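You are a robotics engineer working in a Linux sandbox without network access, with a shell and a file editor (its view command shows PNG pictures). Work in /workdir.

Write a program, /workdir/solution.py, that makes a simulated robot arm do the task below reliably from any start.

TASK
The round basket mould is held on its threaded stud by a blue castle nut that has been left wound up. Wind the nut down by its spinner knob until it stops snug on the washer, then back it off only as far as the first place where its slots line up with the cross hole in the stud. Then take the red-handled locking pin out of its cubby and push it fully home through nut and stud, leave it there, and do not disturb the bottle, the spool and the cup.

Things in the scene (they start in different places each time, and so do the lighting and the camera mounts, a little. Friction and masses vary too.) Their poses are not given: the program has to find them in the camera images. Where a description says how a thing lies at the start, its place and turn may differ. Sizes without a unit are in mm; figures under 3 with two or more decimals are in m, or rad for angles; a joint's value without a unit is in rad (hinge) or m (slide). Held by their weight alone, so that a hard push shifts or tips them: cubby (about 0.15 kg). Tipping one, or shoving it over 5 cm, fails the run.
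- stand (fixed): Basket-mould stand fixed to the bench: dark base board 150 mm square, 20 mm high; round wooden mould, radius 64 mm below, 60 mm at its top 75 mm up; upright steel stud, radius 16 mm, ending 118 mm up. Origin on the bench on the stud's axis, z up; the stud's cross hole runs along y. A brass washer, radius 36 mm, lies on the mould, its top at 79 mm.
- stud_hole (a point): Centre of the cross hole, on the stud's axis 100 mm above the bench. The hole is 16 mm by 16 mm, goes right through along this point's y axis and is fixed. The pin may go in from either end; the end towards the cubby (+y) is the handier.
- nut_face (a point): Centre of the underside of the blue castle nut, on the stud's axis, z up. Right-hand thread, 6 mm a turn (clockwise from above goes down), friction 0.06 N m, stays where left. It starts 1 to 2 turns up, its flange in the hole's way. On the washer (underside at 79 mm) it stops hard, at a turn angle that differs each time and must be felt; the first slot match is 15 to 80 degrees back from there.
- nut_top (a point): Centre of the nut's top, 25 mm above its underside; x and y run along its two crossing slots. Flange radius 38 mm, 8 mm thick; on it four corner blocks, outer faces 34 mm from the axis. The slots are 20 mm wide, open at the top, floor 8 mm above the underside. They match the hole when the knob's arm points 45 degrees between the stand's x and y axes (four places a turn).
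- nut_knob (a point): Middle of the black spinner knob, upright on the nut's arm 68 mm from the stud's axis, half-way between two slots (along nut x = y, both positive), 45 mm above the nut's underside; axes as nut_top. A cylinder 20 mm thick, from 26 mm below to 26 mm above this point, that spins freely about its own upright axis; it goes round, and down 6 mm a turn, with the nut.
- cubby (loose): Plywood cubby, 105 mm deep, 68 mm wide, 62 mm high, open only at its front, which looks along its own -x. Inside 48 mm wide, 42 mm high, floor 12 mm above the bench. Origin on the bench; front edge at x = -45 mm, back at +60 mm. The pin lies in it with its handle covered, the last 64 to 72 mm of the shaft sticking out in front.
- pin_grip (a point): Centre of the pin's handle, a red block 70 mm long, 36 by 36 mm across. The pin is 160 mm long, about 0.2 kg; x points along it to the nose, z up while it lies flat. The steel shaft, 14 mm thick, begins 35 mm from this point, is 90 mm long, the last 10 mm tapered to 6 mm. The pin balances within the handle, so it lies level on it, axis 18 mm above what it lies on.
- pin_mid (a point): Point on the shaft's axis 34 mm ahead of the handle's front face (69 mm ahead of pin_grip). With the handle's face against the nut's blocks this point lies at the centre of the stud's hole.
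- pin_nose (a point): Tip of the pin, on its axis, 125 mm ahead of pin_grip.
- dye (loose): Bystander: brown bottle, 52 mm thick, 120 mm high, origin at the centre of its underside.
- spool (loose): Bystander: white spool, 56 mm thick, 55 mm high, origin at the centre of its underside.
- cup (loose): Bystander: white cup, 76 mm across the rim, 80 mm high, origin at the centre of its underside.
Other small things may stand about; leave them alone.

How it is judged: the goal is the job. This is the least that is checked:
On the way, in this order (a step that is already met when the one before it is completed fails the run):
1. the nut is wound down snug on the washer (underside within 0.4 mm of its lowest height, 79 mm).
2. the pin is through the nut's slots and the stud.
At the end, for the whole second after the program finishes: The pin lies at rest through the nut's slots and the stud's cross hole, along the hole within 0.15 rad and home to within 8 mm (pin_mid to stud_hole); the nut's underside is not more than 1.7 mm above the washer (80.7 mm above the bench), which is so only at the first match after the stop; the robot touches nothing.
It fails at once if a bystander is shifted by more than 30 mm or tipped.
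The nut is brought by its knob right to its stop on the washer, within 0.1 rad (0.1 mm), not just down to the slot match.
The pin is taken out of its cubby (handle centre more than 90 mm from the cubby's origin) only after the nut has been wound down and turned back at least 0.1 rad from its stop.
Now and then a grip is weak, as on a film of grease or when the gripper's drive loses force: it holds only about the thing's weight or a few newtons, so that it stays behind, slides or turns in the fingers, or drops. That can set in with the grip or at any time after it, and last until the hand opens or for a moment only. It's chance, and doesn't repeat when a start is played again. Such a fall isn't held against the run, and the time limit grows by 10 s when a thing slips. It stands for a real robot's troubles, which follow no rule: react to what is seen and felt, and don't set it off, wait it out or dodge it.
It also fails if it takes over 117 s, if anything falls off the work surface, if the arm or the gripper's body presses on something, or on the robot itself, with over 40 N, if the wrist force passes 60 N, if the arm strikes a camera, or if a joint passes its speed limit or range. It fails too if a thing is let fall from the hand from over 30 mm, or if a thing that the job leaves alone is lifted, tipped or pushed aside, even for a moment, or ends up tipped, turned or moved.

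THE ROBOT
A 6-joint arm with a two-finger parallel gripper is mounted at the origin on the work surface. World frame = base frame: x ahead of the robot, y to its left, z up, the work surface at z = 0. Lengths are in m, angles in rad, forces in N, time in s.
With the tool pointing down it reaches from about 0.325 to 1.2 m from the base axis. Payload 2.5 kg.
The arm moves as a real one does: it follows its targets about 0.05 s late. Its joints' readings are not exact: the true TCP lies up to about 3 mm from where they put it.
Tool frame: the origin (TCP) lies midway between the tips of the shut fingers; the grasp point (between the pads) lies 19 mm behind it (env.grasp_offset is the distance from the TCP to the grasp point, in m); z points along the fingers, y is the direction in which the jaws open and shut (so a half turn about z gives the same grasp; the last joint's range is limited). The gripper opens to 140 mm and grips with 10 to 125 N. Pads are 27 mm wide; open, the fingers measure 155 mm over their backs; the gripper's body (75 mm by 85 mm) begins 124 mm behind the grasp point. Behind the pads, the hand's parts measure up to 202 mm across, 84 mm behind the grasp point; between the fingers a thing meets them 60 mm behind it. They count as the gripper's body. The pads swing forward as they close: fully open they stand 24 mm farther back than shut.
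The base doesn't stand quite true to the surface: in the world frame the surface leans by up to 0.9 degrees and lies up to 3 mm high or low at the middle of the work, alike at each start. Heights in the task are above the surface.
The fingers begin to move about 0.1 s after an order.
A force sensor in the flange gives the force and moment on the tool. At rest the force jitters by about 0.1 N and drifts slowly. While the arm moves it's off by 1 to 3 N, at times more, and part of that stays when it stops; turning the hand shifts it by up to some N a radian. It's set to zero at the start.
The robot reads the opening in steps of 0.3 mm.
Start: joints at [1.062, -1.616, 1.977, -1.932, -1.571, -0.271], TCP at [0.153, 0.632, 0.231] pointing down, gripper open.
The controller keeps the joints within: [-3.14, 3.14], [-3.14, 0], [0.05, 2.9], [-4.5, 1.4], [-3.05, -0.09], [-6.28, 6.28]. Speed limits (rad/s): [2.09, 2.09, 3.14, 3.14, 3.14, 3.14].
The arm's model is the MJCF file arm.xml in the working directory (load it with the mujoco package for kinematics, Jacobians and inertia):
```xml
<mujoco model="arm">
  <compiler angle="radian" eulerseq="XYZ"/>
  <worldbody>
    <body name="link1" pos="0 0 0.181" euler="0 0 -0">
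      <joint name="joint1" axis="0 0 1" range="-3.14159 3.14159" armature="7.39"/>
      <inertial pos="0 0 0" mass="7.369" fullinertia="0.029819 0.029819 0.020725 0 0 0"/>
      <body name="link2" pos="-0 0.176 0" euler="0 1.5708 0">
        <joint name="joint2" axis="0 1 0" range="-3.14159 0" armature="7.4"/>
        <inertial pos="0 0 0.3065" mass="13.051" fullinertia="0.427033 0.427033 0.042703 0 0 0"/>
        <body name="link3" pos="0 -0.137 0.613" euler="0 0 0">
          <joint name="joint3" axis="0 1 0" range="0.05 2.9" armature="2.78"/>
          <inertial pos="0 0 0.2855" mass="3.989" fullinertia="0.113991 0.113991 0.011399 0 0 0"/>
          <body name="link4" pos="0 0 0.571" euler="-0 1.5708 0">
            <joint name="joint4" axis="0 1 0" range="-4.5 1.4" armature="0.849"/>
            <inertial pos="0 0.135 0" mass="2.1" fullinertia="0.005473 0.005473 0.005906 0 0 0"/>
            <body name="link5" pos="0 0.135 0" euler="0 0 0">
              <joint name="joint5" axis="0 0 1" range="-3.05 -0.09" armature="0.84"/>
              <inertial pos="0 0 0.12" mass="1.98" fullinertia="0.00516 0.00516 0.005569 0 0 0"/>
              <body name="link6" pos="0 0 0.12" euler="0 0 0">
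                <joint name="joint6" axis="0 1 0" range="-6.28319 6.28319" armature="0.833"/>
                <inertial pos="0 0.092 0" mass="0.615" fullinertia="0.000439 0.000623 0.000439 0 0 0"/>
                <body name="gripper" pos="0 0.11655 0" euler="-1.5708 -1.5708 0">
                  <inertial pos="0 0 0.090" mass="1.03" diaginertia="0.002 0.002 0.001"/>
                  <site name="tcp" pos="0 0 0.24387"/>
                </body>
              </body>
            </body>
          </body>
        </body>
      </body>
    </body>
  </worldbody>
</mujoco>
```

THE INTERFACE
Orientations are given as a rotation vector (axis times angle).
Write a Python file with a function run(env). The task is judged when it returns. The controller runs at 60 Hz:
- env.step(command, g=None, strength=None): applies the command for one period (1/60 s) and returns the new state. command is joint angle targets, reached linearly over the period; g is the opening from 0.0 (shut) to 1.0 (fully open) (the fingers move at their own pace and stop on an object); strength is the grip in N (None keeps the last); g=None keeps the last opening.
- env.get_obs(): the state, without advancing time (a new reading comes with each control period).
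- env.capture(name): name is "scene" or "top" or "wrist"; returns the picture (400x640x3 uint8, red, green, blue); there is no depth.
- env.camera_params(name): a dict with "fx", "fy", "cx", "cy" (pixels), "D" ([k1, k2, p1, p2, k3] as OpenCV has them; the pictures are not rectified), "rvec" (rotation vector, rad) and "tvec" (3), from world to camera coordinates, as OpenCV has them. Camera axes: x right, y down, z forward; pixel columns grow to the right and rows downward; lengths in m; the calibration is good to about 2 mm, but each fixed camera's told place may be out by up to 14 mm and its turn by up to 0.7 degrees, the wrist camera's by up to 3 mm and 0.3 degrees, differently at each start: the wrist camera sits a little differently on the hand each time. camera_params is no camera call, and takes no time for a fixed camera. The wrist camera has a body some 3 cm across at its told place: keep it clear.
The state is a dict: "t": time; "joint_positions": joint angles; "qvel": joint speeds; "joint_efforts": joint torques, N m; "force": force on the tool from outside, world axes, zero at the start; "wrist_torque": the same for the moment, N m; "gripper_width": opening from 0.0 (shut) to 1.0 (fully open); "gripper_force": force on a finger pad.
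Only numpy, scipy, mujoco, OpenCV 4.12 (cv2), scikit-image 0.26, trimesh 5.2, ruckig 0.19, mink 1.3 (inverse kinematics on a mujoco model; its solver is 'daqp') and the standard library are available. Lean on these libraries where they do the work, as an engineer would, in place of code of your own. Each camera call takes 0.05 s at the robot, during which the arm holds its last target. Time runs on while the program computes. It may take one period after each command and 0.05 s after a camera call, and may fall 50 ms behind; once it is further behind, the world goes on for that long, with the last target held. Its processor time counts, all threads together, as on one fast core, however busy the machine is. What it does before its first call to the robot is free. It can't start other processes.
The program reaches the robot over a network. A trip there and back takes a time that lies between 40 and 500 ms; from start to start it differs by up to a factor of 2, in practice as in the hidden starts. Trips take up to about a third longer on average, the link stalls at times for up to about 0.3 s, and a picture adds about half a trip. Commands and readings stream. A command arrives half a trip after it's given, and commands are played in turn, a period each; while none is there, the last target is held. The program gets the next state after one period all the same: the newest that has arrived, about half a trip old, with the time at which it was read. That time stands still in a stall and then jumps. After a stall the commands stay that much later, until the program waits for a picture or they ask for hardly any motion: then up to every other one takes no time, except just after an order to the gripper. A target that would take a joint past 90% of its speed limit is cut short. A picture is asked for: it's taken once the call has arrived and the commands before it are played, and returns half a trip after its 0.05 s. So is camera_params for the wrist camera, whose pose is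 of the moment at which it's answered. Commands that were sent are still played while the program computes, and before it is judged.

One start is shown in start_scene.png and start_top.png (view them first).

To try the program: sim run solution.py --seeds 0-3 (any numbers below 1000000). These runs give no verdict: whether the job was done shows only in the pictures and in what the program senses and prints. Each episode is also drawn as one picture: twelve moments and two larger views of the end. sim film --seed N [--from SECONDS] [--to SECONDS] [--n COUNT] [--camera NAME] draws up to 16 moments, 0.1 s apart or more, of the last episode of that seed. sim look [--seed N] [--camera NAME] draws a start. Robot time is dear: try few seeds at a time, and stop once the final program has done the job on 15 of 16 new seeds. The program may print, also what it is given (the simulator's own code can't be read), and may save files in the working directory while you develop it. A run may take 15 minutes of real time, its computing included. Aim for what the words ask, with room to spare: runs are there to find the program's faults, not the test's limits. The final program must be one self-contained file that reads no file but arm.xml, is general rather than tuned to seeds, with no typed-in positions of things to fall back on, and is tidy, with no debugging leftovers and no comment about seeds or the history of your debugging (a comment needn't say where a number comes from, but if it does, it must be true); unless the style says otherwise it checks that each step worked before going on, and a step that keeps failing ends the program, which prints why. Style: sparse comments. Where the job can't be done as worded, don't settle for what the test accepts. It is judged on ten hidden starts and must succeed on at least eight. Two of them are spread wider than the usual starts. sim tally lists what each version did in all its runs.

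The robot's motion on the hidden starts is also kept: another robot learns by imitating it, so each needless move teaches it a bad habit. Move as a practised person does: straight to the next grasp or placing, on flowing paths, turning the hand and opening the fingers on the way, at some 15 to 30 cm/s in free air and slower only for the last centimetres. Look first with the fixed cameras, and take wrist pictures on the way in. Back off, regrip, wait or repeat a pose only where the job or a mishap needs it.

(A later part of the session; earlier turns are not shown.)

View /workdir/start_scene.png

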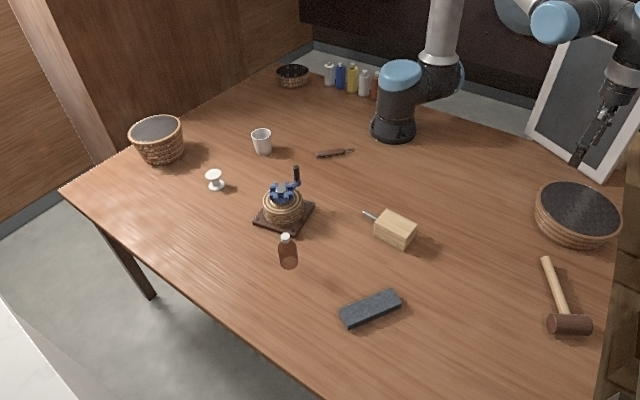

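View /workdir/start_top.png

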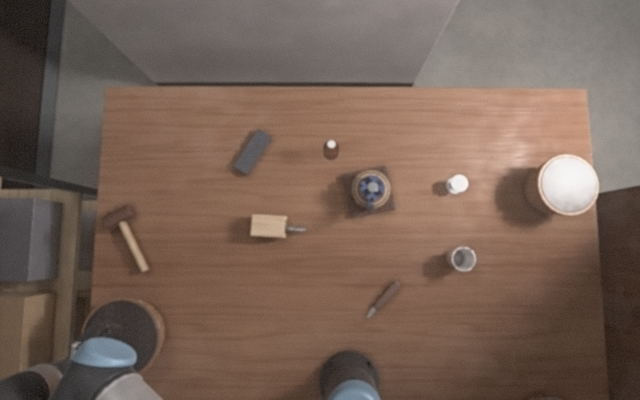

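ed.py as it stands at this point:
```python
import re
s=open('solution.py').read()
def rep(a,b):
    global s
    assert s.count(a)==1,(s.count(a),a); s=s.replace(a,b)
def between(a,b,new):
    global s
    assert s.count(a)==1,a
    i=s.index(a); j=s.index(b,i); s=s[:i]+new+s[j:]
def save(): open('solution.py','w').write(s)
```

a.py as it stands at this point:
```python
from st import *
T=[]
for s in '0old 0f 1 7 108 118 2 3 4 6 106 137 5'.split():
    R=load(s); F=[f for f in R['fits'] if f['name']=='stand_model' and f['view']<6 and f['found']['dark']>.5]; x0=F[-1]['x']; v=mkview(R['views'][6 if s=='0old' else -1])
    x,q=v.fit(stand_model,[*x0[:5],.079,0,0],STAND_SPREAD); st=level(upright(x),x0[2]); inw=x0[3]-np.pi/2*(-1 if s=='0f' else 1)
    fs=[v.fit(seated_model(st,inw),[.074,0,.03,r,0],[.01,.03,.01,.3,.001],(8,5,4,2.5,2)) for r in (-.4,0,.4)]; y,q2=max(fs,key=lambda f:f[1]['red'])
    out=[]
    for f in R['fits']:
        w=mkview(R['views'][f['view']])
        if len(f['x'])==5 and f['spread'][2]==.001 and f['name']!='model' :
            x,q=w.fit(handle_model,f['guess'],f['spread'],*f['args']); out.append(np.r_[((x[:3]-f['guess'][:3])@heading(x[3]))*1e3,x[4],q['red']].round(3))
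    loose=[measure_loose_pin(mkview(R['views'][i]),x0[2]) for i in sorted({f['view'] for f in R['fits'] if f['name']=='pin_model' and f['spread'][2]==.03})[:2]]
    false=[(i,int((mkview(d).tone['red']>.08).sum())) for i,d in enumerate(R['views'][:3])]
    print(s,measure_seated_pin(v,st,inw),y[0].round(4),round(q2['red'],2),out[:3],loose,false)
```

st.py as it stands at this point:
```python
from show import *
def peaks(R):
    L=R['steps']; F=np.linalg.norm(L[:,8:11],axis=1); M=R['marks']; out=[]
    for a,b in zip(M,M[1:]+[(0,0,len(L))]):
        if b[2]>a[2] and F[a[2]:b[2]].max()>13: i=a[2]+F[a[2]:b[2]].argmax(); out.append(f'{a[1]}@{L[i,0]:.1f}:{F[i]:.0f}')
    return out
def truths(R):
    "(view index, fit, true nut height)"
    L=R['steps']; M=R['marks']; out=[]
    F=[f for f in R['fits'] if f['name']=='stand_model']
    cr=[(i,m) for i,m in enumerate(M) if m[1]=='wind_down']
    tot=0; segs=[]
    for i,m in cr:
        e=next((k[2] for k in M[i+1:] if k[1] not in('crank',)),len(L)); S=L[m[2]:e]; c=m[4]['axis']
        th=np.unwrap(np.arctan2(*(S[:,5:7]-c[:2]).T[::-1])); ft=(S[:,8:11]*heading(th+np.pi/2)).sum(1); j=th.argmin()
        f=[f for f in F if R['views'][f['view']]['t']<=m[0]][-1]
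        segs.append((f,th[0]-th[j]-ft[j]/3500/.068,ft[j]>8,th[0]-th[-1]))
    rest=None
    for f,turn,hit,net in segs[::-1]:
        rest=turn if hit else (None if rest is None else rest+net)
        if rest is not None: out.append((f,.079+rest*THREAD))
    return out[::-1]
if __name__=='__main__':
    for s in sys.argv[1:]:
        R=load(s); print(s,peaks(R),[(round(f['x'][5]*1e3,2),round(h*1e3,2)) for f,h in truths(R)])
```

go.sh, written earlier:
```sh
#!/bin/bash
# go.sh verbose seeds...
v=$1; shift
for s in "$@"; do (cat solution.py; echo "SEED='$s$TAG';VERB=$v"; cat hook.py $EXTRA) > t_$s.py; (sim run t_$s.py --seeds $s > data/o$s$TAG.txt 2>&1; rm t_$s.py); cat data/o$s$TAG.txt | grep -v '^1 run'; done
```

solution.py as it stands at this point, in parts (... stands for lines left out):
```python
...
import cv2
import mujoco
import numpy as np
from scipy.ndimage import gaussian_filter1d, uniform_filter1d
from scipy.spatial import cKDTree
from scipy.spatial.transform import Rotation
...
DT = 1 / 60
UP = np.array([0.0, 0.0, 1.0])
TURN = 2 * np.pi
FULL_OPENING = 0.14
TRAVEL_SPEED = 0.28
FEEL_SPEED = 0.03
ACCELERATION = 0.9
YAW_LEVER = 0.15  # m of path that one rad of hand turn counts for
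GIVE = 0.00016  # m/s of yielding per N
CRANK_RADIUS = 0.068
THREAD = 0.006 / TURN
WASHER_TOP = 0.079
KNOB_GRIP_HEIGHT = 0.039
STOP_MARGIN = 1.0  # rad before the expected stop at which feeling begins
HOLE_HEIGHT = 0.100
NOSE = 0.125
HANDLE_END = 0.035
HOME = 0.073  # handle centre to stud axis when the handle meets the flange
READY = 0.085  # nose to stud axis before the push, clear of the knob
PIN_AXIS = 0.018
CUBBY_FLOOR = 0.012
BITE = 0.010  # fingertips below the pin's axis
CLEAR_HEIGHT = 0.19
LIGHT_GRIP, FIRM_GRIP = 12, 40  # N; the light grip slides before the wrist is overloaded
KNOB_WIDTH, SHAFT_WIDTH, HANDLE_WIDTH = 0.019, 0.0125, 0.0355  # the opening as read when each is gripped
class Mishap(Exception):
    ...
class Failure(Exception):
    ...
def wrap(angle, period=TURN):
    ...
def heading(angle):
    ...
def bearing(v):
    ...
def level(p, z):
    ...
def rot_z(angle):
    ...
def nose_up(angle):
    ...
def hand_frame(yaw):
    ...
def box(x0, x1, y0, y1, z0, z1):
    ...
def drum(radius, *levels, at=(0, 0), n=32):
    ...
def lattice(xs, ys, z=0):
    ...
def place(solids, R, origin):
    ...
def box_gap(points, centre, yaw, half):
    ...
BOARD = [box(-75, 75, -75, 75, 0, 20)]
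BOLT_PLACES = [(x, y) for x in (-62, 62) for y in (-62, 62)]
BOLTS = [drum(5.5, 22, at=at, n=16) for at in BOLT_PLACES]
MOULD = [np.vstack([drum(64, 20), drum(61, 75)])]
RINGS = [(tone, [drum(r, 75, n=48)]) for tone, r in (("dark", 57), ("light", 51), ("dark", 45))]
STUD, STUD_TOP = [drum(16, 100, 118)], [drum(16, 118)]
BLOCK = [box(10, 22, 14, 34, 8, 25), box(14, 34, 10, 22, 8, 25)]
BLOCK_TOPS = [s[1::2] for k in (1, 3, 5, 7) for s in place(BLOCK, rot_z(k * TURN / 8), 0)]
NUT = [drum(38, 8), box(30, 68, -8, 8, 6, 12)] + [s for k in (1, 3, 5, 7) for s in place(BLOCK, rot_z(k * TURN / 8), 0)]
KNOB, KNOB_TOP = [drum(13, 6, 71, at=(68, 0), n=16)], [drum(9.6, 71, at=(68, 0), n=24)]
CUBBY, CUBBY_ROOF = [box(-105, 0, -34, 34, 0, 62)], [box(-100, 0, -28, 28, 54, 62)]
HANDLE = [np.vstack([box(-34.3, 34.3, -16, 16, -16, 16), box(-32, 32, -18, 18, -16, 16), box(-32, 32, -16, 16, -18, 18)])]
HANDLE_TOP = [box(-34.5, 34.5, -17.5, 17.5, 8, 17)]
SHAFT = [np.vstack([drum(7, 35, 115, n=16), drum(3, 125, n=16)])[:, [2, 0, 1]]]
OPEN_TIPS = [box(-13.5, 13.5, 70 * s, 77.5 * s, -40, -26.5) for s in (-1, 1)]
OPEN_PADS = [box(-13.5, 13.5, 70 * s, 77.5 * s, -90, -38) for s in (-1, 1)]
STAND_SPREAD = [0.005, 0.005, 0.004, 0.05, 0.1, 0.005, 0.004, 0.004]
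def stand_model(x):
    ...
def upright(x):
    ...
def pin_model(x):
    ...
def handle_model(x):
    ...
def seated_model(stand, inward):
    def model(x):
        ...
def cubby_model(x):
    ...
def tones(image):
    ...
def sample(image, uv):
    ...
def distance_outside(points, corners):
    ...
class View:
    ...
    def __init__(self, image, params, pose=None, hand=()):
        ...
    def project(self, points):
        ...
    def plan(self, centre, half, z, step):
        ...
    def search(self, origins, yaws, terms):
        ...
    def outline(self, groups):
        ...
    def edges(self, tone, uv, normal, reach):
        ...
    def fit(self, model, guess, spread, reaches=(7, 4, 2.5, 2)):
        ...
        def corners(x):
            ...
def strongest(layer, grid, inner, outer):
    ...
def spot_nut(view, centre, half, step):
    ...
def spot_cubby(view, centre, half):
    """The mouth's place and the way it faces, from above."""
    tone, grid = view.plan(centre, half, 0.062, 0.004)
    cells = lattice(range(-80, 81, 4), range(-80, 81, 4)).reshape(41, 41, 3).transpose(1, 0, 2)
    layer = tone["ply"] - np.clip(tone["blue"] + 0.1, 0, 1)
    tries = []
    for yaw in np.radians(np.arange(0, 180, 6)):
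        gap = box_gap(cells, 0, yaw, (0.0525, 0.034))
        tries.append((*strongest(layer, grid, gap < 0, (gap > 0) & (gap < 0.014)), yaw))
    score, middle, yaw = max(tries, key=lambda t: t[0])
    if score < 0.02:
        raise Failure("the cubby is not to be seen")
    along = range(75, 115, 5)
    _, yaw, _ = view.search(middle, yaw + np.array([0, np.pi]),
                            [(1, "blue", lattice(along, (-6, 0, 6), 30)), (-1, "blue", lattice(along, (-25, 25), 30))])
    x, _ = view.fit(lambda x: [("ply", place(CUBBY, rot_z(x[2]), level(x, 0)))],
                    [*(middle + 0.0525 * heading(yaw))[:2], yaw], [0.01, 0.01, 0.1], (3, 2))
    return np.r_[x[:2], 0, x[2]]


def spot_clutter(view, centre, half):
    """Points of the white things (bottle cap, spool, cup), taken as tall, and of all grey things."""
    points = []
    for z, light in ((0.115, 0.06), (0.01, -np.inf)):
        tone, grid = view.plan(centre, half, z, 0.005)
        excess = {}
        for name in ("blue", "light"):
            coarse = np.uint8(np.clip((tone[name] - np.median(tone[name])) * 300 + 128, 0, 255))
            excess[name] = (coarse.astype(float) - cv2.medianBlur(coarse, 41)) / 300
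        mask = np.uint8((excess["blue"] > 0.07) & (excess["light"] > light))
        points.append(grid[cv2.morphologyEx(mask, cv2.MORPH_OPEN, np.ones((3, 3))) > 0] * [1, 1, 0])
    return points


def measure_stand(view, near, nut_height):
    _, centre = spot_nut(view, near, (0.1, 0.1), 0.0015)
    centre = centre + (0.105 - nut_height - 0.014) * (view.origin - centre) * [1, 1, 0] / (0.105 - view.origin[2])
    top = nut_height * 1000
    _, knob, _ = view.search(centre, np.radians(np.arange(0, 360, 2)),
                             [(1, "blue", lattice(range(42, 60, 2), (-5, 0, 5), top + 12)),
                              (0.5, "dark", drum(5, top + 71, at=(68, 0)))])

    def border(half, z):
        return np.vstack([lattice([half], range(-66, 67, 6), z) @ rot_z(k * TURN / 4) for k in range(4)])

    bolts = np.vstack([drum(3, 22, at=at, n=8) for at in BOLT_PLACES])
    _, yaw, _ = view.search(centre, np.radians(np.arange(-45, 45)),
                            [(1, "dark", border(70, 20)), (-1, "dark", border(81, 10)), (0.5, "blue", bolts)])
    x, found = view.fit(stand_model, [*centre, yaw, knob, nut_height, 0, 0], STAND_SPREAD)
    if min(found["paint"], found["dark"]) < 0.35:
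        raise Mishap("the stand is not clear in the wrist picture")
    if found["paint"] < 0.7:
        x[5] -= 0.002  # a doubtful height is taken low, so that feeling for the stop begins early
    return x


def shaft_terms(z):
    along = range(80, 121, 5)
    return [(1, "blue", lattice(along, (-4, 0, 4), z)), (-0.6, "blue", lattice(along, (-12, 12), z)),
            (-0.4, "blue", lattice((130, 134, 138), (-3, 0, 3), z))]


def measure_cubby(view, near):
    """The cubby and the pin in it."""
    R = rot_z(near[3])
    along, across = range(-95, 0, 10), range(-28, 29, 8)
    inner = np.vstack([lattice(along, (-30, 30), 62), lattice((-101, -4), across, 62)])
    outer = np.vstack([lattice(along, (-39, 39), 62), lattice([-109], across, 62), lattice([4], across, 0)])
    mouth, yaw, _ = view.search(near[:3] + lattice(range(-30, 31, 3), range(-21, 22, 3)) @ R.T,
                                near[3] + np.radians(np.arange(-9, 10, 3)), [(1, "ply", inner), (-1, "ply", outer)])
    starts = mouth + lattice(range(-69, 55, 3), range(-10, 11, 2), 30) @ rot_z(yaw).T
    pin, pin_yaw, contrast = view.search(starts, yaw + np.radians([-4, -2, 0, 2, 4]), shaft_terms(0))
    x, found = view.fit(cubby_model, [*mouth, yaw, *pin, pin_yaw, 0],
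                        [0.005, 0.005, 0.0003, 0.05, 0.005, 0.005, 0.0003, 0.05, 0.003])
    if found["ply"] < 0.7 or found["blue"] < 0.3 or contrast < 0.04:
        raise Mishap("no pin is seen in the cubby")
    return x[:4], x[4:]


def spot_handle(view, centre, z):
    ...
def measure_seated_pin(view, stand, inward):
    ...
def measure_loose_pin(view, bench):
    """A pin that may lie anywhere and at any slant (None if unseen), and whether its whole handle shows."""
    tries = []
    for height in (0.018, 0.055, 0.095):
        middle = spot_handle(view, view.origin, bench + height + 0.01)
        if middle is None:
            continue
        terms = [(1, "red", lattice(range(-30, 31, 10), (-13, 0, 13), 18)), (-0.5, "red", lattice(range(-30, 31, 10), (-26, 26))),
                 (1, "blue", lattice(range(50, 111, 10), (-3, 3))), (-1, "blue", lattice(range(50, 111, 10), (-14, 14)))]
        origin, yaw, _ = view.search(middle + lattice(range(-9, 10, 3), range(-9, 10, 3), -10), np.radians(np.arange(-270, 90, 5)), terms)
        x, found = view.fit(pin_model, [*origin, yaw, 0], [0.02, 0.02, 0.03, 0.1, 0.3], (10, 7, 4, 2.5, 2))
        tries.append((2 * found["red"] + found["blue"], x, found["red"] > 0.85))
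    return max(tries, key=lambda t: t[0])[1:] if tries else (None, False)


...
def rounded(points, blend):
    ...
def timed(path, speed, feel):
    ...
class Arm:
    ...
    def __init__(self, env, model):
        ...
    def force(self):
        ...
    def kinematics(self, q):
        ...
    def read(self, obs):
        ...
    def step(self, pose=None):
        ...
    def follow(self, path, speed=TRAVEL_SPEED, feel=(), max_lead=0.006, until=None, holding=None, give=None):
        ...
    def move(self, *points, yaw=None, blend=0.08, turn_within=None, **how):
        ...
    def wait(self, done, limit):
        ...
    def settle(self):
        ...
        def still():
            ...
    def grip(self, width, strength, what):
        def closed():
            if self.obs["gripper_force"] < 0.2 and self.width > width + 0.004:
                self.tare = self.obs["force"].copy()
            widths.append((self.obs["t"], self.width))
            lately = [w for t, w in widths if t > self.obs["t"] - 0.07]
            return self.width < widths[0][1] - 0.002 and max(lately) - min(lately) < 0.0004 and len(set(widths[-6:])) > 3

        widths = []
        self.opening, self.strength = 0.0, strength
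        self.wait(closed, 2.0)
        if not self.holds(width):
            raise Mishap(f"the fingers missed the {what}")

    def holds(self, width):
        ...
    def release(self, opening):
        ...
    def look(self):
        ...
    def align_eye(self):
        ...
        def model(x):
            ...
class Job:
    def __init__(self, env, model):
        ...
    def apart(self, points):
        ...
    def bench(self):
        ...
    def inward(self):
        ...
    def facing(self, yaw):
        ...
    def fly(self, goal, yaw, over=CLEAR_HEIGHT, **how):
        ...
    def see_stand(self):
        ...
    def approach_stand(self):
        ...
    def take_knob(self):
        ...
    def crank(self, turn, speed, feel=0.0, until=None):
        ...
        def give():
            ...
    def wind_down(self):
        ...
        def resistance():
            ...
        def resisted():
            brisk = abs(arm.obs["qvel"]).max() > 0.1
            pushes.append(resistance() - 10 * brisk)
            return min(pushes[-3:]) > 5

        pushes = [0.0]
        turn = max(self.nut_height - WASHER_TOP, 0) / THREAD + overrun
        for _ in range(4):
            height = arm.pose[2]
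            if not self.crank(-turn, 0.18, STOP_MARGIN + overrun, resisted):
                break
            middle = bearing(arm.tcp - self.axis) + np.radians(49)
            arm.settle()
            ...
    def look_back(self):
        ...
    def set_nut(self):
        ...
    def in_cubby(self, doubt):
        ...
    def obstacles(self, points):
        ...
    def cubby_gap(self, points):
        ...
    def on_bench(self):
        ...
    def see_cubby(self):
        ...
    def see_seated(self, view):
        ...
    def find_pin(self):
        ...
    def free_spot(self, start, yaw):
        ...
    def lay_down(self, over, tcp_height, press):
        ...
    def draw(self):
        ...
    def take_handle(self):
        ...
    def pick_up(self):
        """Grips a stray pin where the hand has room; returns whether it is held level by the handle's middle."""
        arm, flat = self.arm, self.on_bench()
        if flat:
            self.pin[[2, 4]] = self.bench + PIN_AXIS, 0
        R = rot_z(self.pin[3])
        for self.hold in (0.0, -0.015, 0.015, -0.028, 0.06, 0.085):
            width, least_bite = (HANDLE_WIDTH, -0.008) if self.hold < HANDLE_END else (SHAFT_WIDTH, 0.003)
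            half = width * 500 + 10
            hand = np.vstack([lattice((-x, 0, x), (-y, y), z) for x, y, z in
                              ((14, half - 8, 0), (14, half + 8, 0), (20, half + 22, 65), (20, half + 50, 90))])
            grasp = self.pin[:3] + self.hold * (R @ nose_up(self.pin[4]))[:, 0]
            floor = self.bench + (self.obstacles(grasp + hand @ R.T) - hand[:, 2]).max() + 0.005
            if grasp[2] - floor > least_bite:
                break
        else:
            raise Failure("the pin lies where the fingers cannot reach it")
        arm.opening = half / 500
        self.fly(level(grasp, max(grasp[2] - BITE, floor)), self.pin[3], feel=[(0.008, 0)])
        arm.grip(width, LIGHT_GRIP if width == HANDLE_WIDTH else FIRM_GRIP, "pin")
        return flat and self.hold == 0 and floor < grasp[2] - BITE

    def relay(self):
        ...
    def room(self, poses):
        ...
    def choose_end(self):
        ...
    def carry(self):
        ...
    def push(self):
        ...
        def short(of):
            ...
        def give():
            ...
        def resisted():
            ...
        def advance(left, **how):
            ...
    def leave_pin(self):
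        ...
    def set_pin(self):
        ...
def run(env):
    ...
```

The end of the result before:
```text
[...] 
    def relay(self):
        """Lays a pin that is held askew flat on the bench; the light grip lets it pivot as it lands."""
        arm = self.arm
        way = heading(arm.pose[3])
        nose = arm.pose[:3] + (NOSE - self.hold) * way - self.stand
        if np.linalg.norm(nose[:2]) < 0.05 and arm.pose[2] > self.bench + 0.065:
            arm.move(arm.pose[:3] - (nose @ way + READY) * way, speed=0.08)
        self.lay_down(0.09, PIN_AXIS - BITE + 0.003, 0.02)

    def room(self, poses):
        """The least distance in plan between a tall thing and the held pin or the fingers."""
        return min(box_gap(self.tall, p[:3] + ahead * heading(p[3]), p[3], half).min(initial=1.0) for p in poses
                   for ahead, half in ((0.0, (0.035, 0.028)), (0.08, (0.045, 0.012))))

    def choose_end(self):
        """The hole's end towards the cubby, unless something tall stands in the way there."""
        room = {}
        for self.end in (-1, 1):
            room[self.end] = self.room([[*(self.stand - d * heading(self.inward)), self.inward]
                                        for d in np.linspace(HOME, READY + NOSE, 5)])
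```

```bash
cd /workdir; cat > e1.py <<'E'
from ed import *
between('def spot_clutter','def measure_stand','''def spot_clutter(view, centre, half):
    """Points of the bottle's white cap, which stands tall, and of everything greyer than the bench."""
    points = []
    for z, lighter, largest in ((0.115, 0.06, 60), (0.01, -np.inf, np.inf)):
        tone, grid = view.plan(centre, half, z, 0.005)
        excess = {}
        for name in ("blue", "light"):
            coarse = np.uint8(np.clip((tone[name] - np.median(tone[name])) * 300 + 128, 0, 255))
            excess[name] = (coarse.astype(float) - cv2.medianBlur(coarse, 41)) / 300
        mask = np.uint8((excess["blue"] > 0.07) & (excess["light"] > lighter))
        _, labels, stats, _ = cv2.connectedComponentsWithStats(cv2.morphologyEx(mask, cv2.MORPH_OPEN, np.ones((3, 3))))
        points.append(grid[(labels > 0) & (stats[labels, cv2.CC_STAT_AREA] < largest)] * [1, 1, 0])
    return points


''')
between('def shaft_terms','def measure_cubby','')
rep('''    pin, pin_yaw, contrast = view.search(starts, yaw + np.radians([-4, -2, 0, 2, 4]), shaft_terms(0))
''','''    shaft = [(1, "blue", lattice(range(80, 121, 5), (-4, 0, 4))), (-0.6, "blue", lattice(range(80, 121, 5), (-12, 12))),
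             (-0.4, "blue", lattice((130, 134, 138), (-3, 0, 3)))]
    pin, pin_yaw, contrast = view.search(starts, yaw + np.radians([-4, -2, 0, 2, 4]), shaft)
''')
between('    tries = []\n    for height in','        x, found = view.fit(pin_model','''    handle, shaft = range(-30, 31, 10), range(50, 111, 10)
    terms = [(1, "red", lattice(handle, (-13, 0, 13), 18)), (-0.5, "red", lattice(handle, (-26, 26))),
             (1, "blue", lattice(shaft, (-3, 3))), (-1, "blue", lattice(shaft, (-14, 14)))]
    tries = []
    for height in (0.018, 0.055, 0.095):
        middle = spot_handle(view, view.origin, bench + height + 0.01)
        if middle is None:
            continue
        starts = middle + lattice(range(-9, 10, 3), range(-9, 10, 3), -10)
        origin, yaw, _ = view.search(starts, np.radians(np.arange(0, 360, 5)), terms)
''')
between('        def closed():','        self.opening, self.strength = 0.0','''        def closed():
            touching = self.obs["gripper_force"] > 0.2
            if not touching and self.width > width + 0.004:
                self.tare = self.obs["force"].copy()
            if touching or self.width < 0.002:
                widths[self.obs["t"]] = self.width
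            return len(widths) >= 5 and np.ptp(list(widths.values())[-5:]) < 0.0007

        widths = {}
''')
rep('.max() > 0.1\n','.max() > 0.15\n')
rep('''        for self.hold in (0.0, -0.015, 0.015, -0.028, 0.06, 0.085):
            width, least_bite = (HANDLE_WIDTH, -0.008) if self.hold < HANDLE_END''','''        for hold in (0.0, -0.015, 0.015, -0.028, 0.064, 0.085):
            width, least_bite = (HANDLE_WIDTH, -0.008) if hold < HANDLE_END''')
rep('self.pin[:3] + self.hold * (R @','self.pin[:3] + hold * (R @')
rep('        arm.opening = half / 500\n','        self.hold, arm.opening = hold, half / 500\n')
rep('return flat and self.hold == 0','return flat and hold == 0')
between('        room = {}','    def carry','''        def room_for(inward):
            return self.room([[*(self.stand - d * heading(inward)), inward] for d in np.linspace(HOME, READY + NOSE, 5)])

        if room_for(self.inward) < min(0.008, room_for(self.inward + np.pi)):
            print("the bottle stands before the hole; using its far end")
            self.end = -self.end

''')
rep('''            middle = bearing(arm.tcp - self.axis) + np.radians(49)
''','''            middle = bearing(arm.tcp - self.axis) + np.radians(49)  # of the range in which the match lies
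''')
save()
E
python e1.py; cat > a.py <<'E'
from solution import *; import glob,pickle
P=pickle.load(open('data/s0.pkl','rb'))['top_p']; o=[]
for f in sorted(glob.glob('tops/*.png')):
    v=View(cv2.imread(f)[...,::-1].copy(),P); reach=(0.6,0.05),(0.34,0.52); t,_=spot_clutter(v,*reach)
    o.append((int(((t[:,0]>.68)&(t[:,1]>.03)&(t[:,1]<.35)).sum()),len(t)))
print(o)
E
python a.py; (cat x3.py; echo AMOUNT=0.125) > x4.py; TAG=g EXTRA=x4.py ./go.sh 1 0 | grep -v 'see_\|wind\|fit model\|stand_model\|crank'; python st.py 0g
```

```text
[(19, 41), (16, 35), (22, 49), (21, 62), (16, 38), (12, 35), (22, 49), (19, 45), (20, 42), (22, 47), (22, 45), (18, 18), (22, 48), (18, 59), (16, 48), (19, 99), (18, 41), (22, 105), (21, 69), (21, 54), (15, 48), (22, 40), (19, 45), (19, 42), (22, 50), (19, 45), (15, 43), (20, 44), (16, 38), (21, 21), (22, 59), (19, 47), (15, 33), (18, 40), (22, 94), (19, 46), (22, 47), (19, 19), (16, 28), (16, 16)]
seed 0: ran (44.11 s, 0.42 s of it while the program computed)
  peaks (forces smoothed over 0.04 s; joint_speed as a share of its limit): {'wrist_N': 21.75, 'joint_speed': 0.53}
  printed:
       fit <lambda> [0.5938 0.2715 4.7662] {'ply': 0.96}
    0.6 approach_stand
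    4.9 take_knob
    15.1 look_back
    the bottle stands before the hole; using its far end
    17.2 find_pin
       fit cubby_model [ 0.5866  0.2677  0.0019  4.7753  0.5838  0.3202  0.0318  4.7563 -0.    ] {'ply': 1.0, 'blue': 0.69, 'red': 0.0}
    19.0 draw
    21.9 lay_down
    22.8 take_handle
    24.0 carry
       fit handle_model [ 0.5947 -0.2376  0.1014  1.2249 -0.1621] {'red': 0.95}
    28.8 relay
    28.8 lay_down
    the pin shifted in the fingers; looking again
    32.6 find_pin
       fit pin_model [ 0.5885 -0.2531  0.0259  1.2307 -0.0201] {'blue': 0.9, 'red': 0.96}
       fit pin_model [ 0.5887 -0.2524  0.0355  1.2295 -0.1155] {'blue': 0.87, 'red': 0.95}
       fit pin_model [ 0.5887 -0.2523  0.0373  1.2292 -0.1272] {'blue': 0.86, 'red': 0.93}
    34.2 pick_up
    36.6 carry
       fit handle_model [ 0.5942 -0.2387  0.1014  1.2283 -0.0214] {'red': 0.77}
    37.9 push
    41.0 leave_pin
    done: the nut is at the first match after its stop and the pin is home
seed 0 drawn, picture: /workdir/pics/film_34_0.png
0g ['crank@13.9:22', 'crank@14.1:22', 'carry@27.3:15', 'lay_down@29.5:13', 'push@41.0:18', 'leave_pin@41.0:18'] [(np.float64(88.3), np.float64(88.24))]
```

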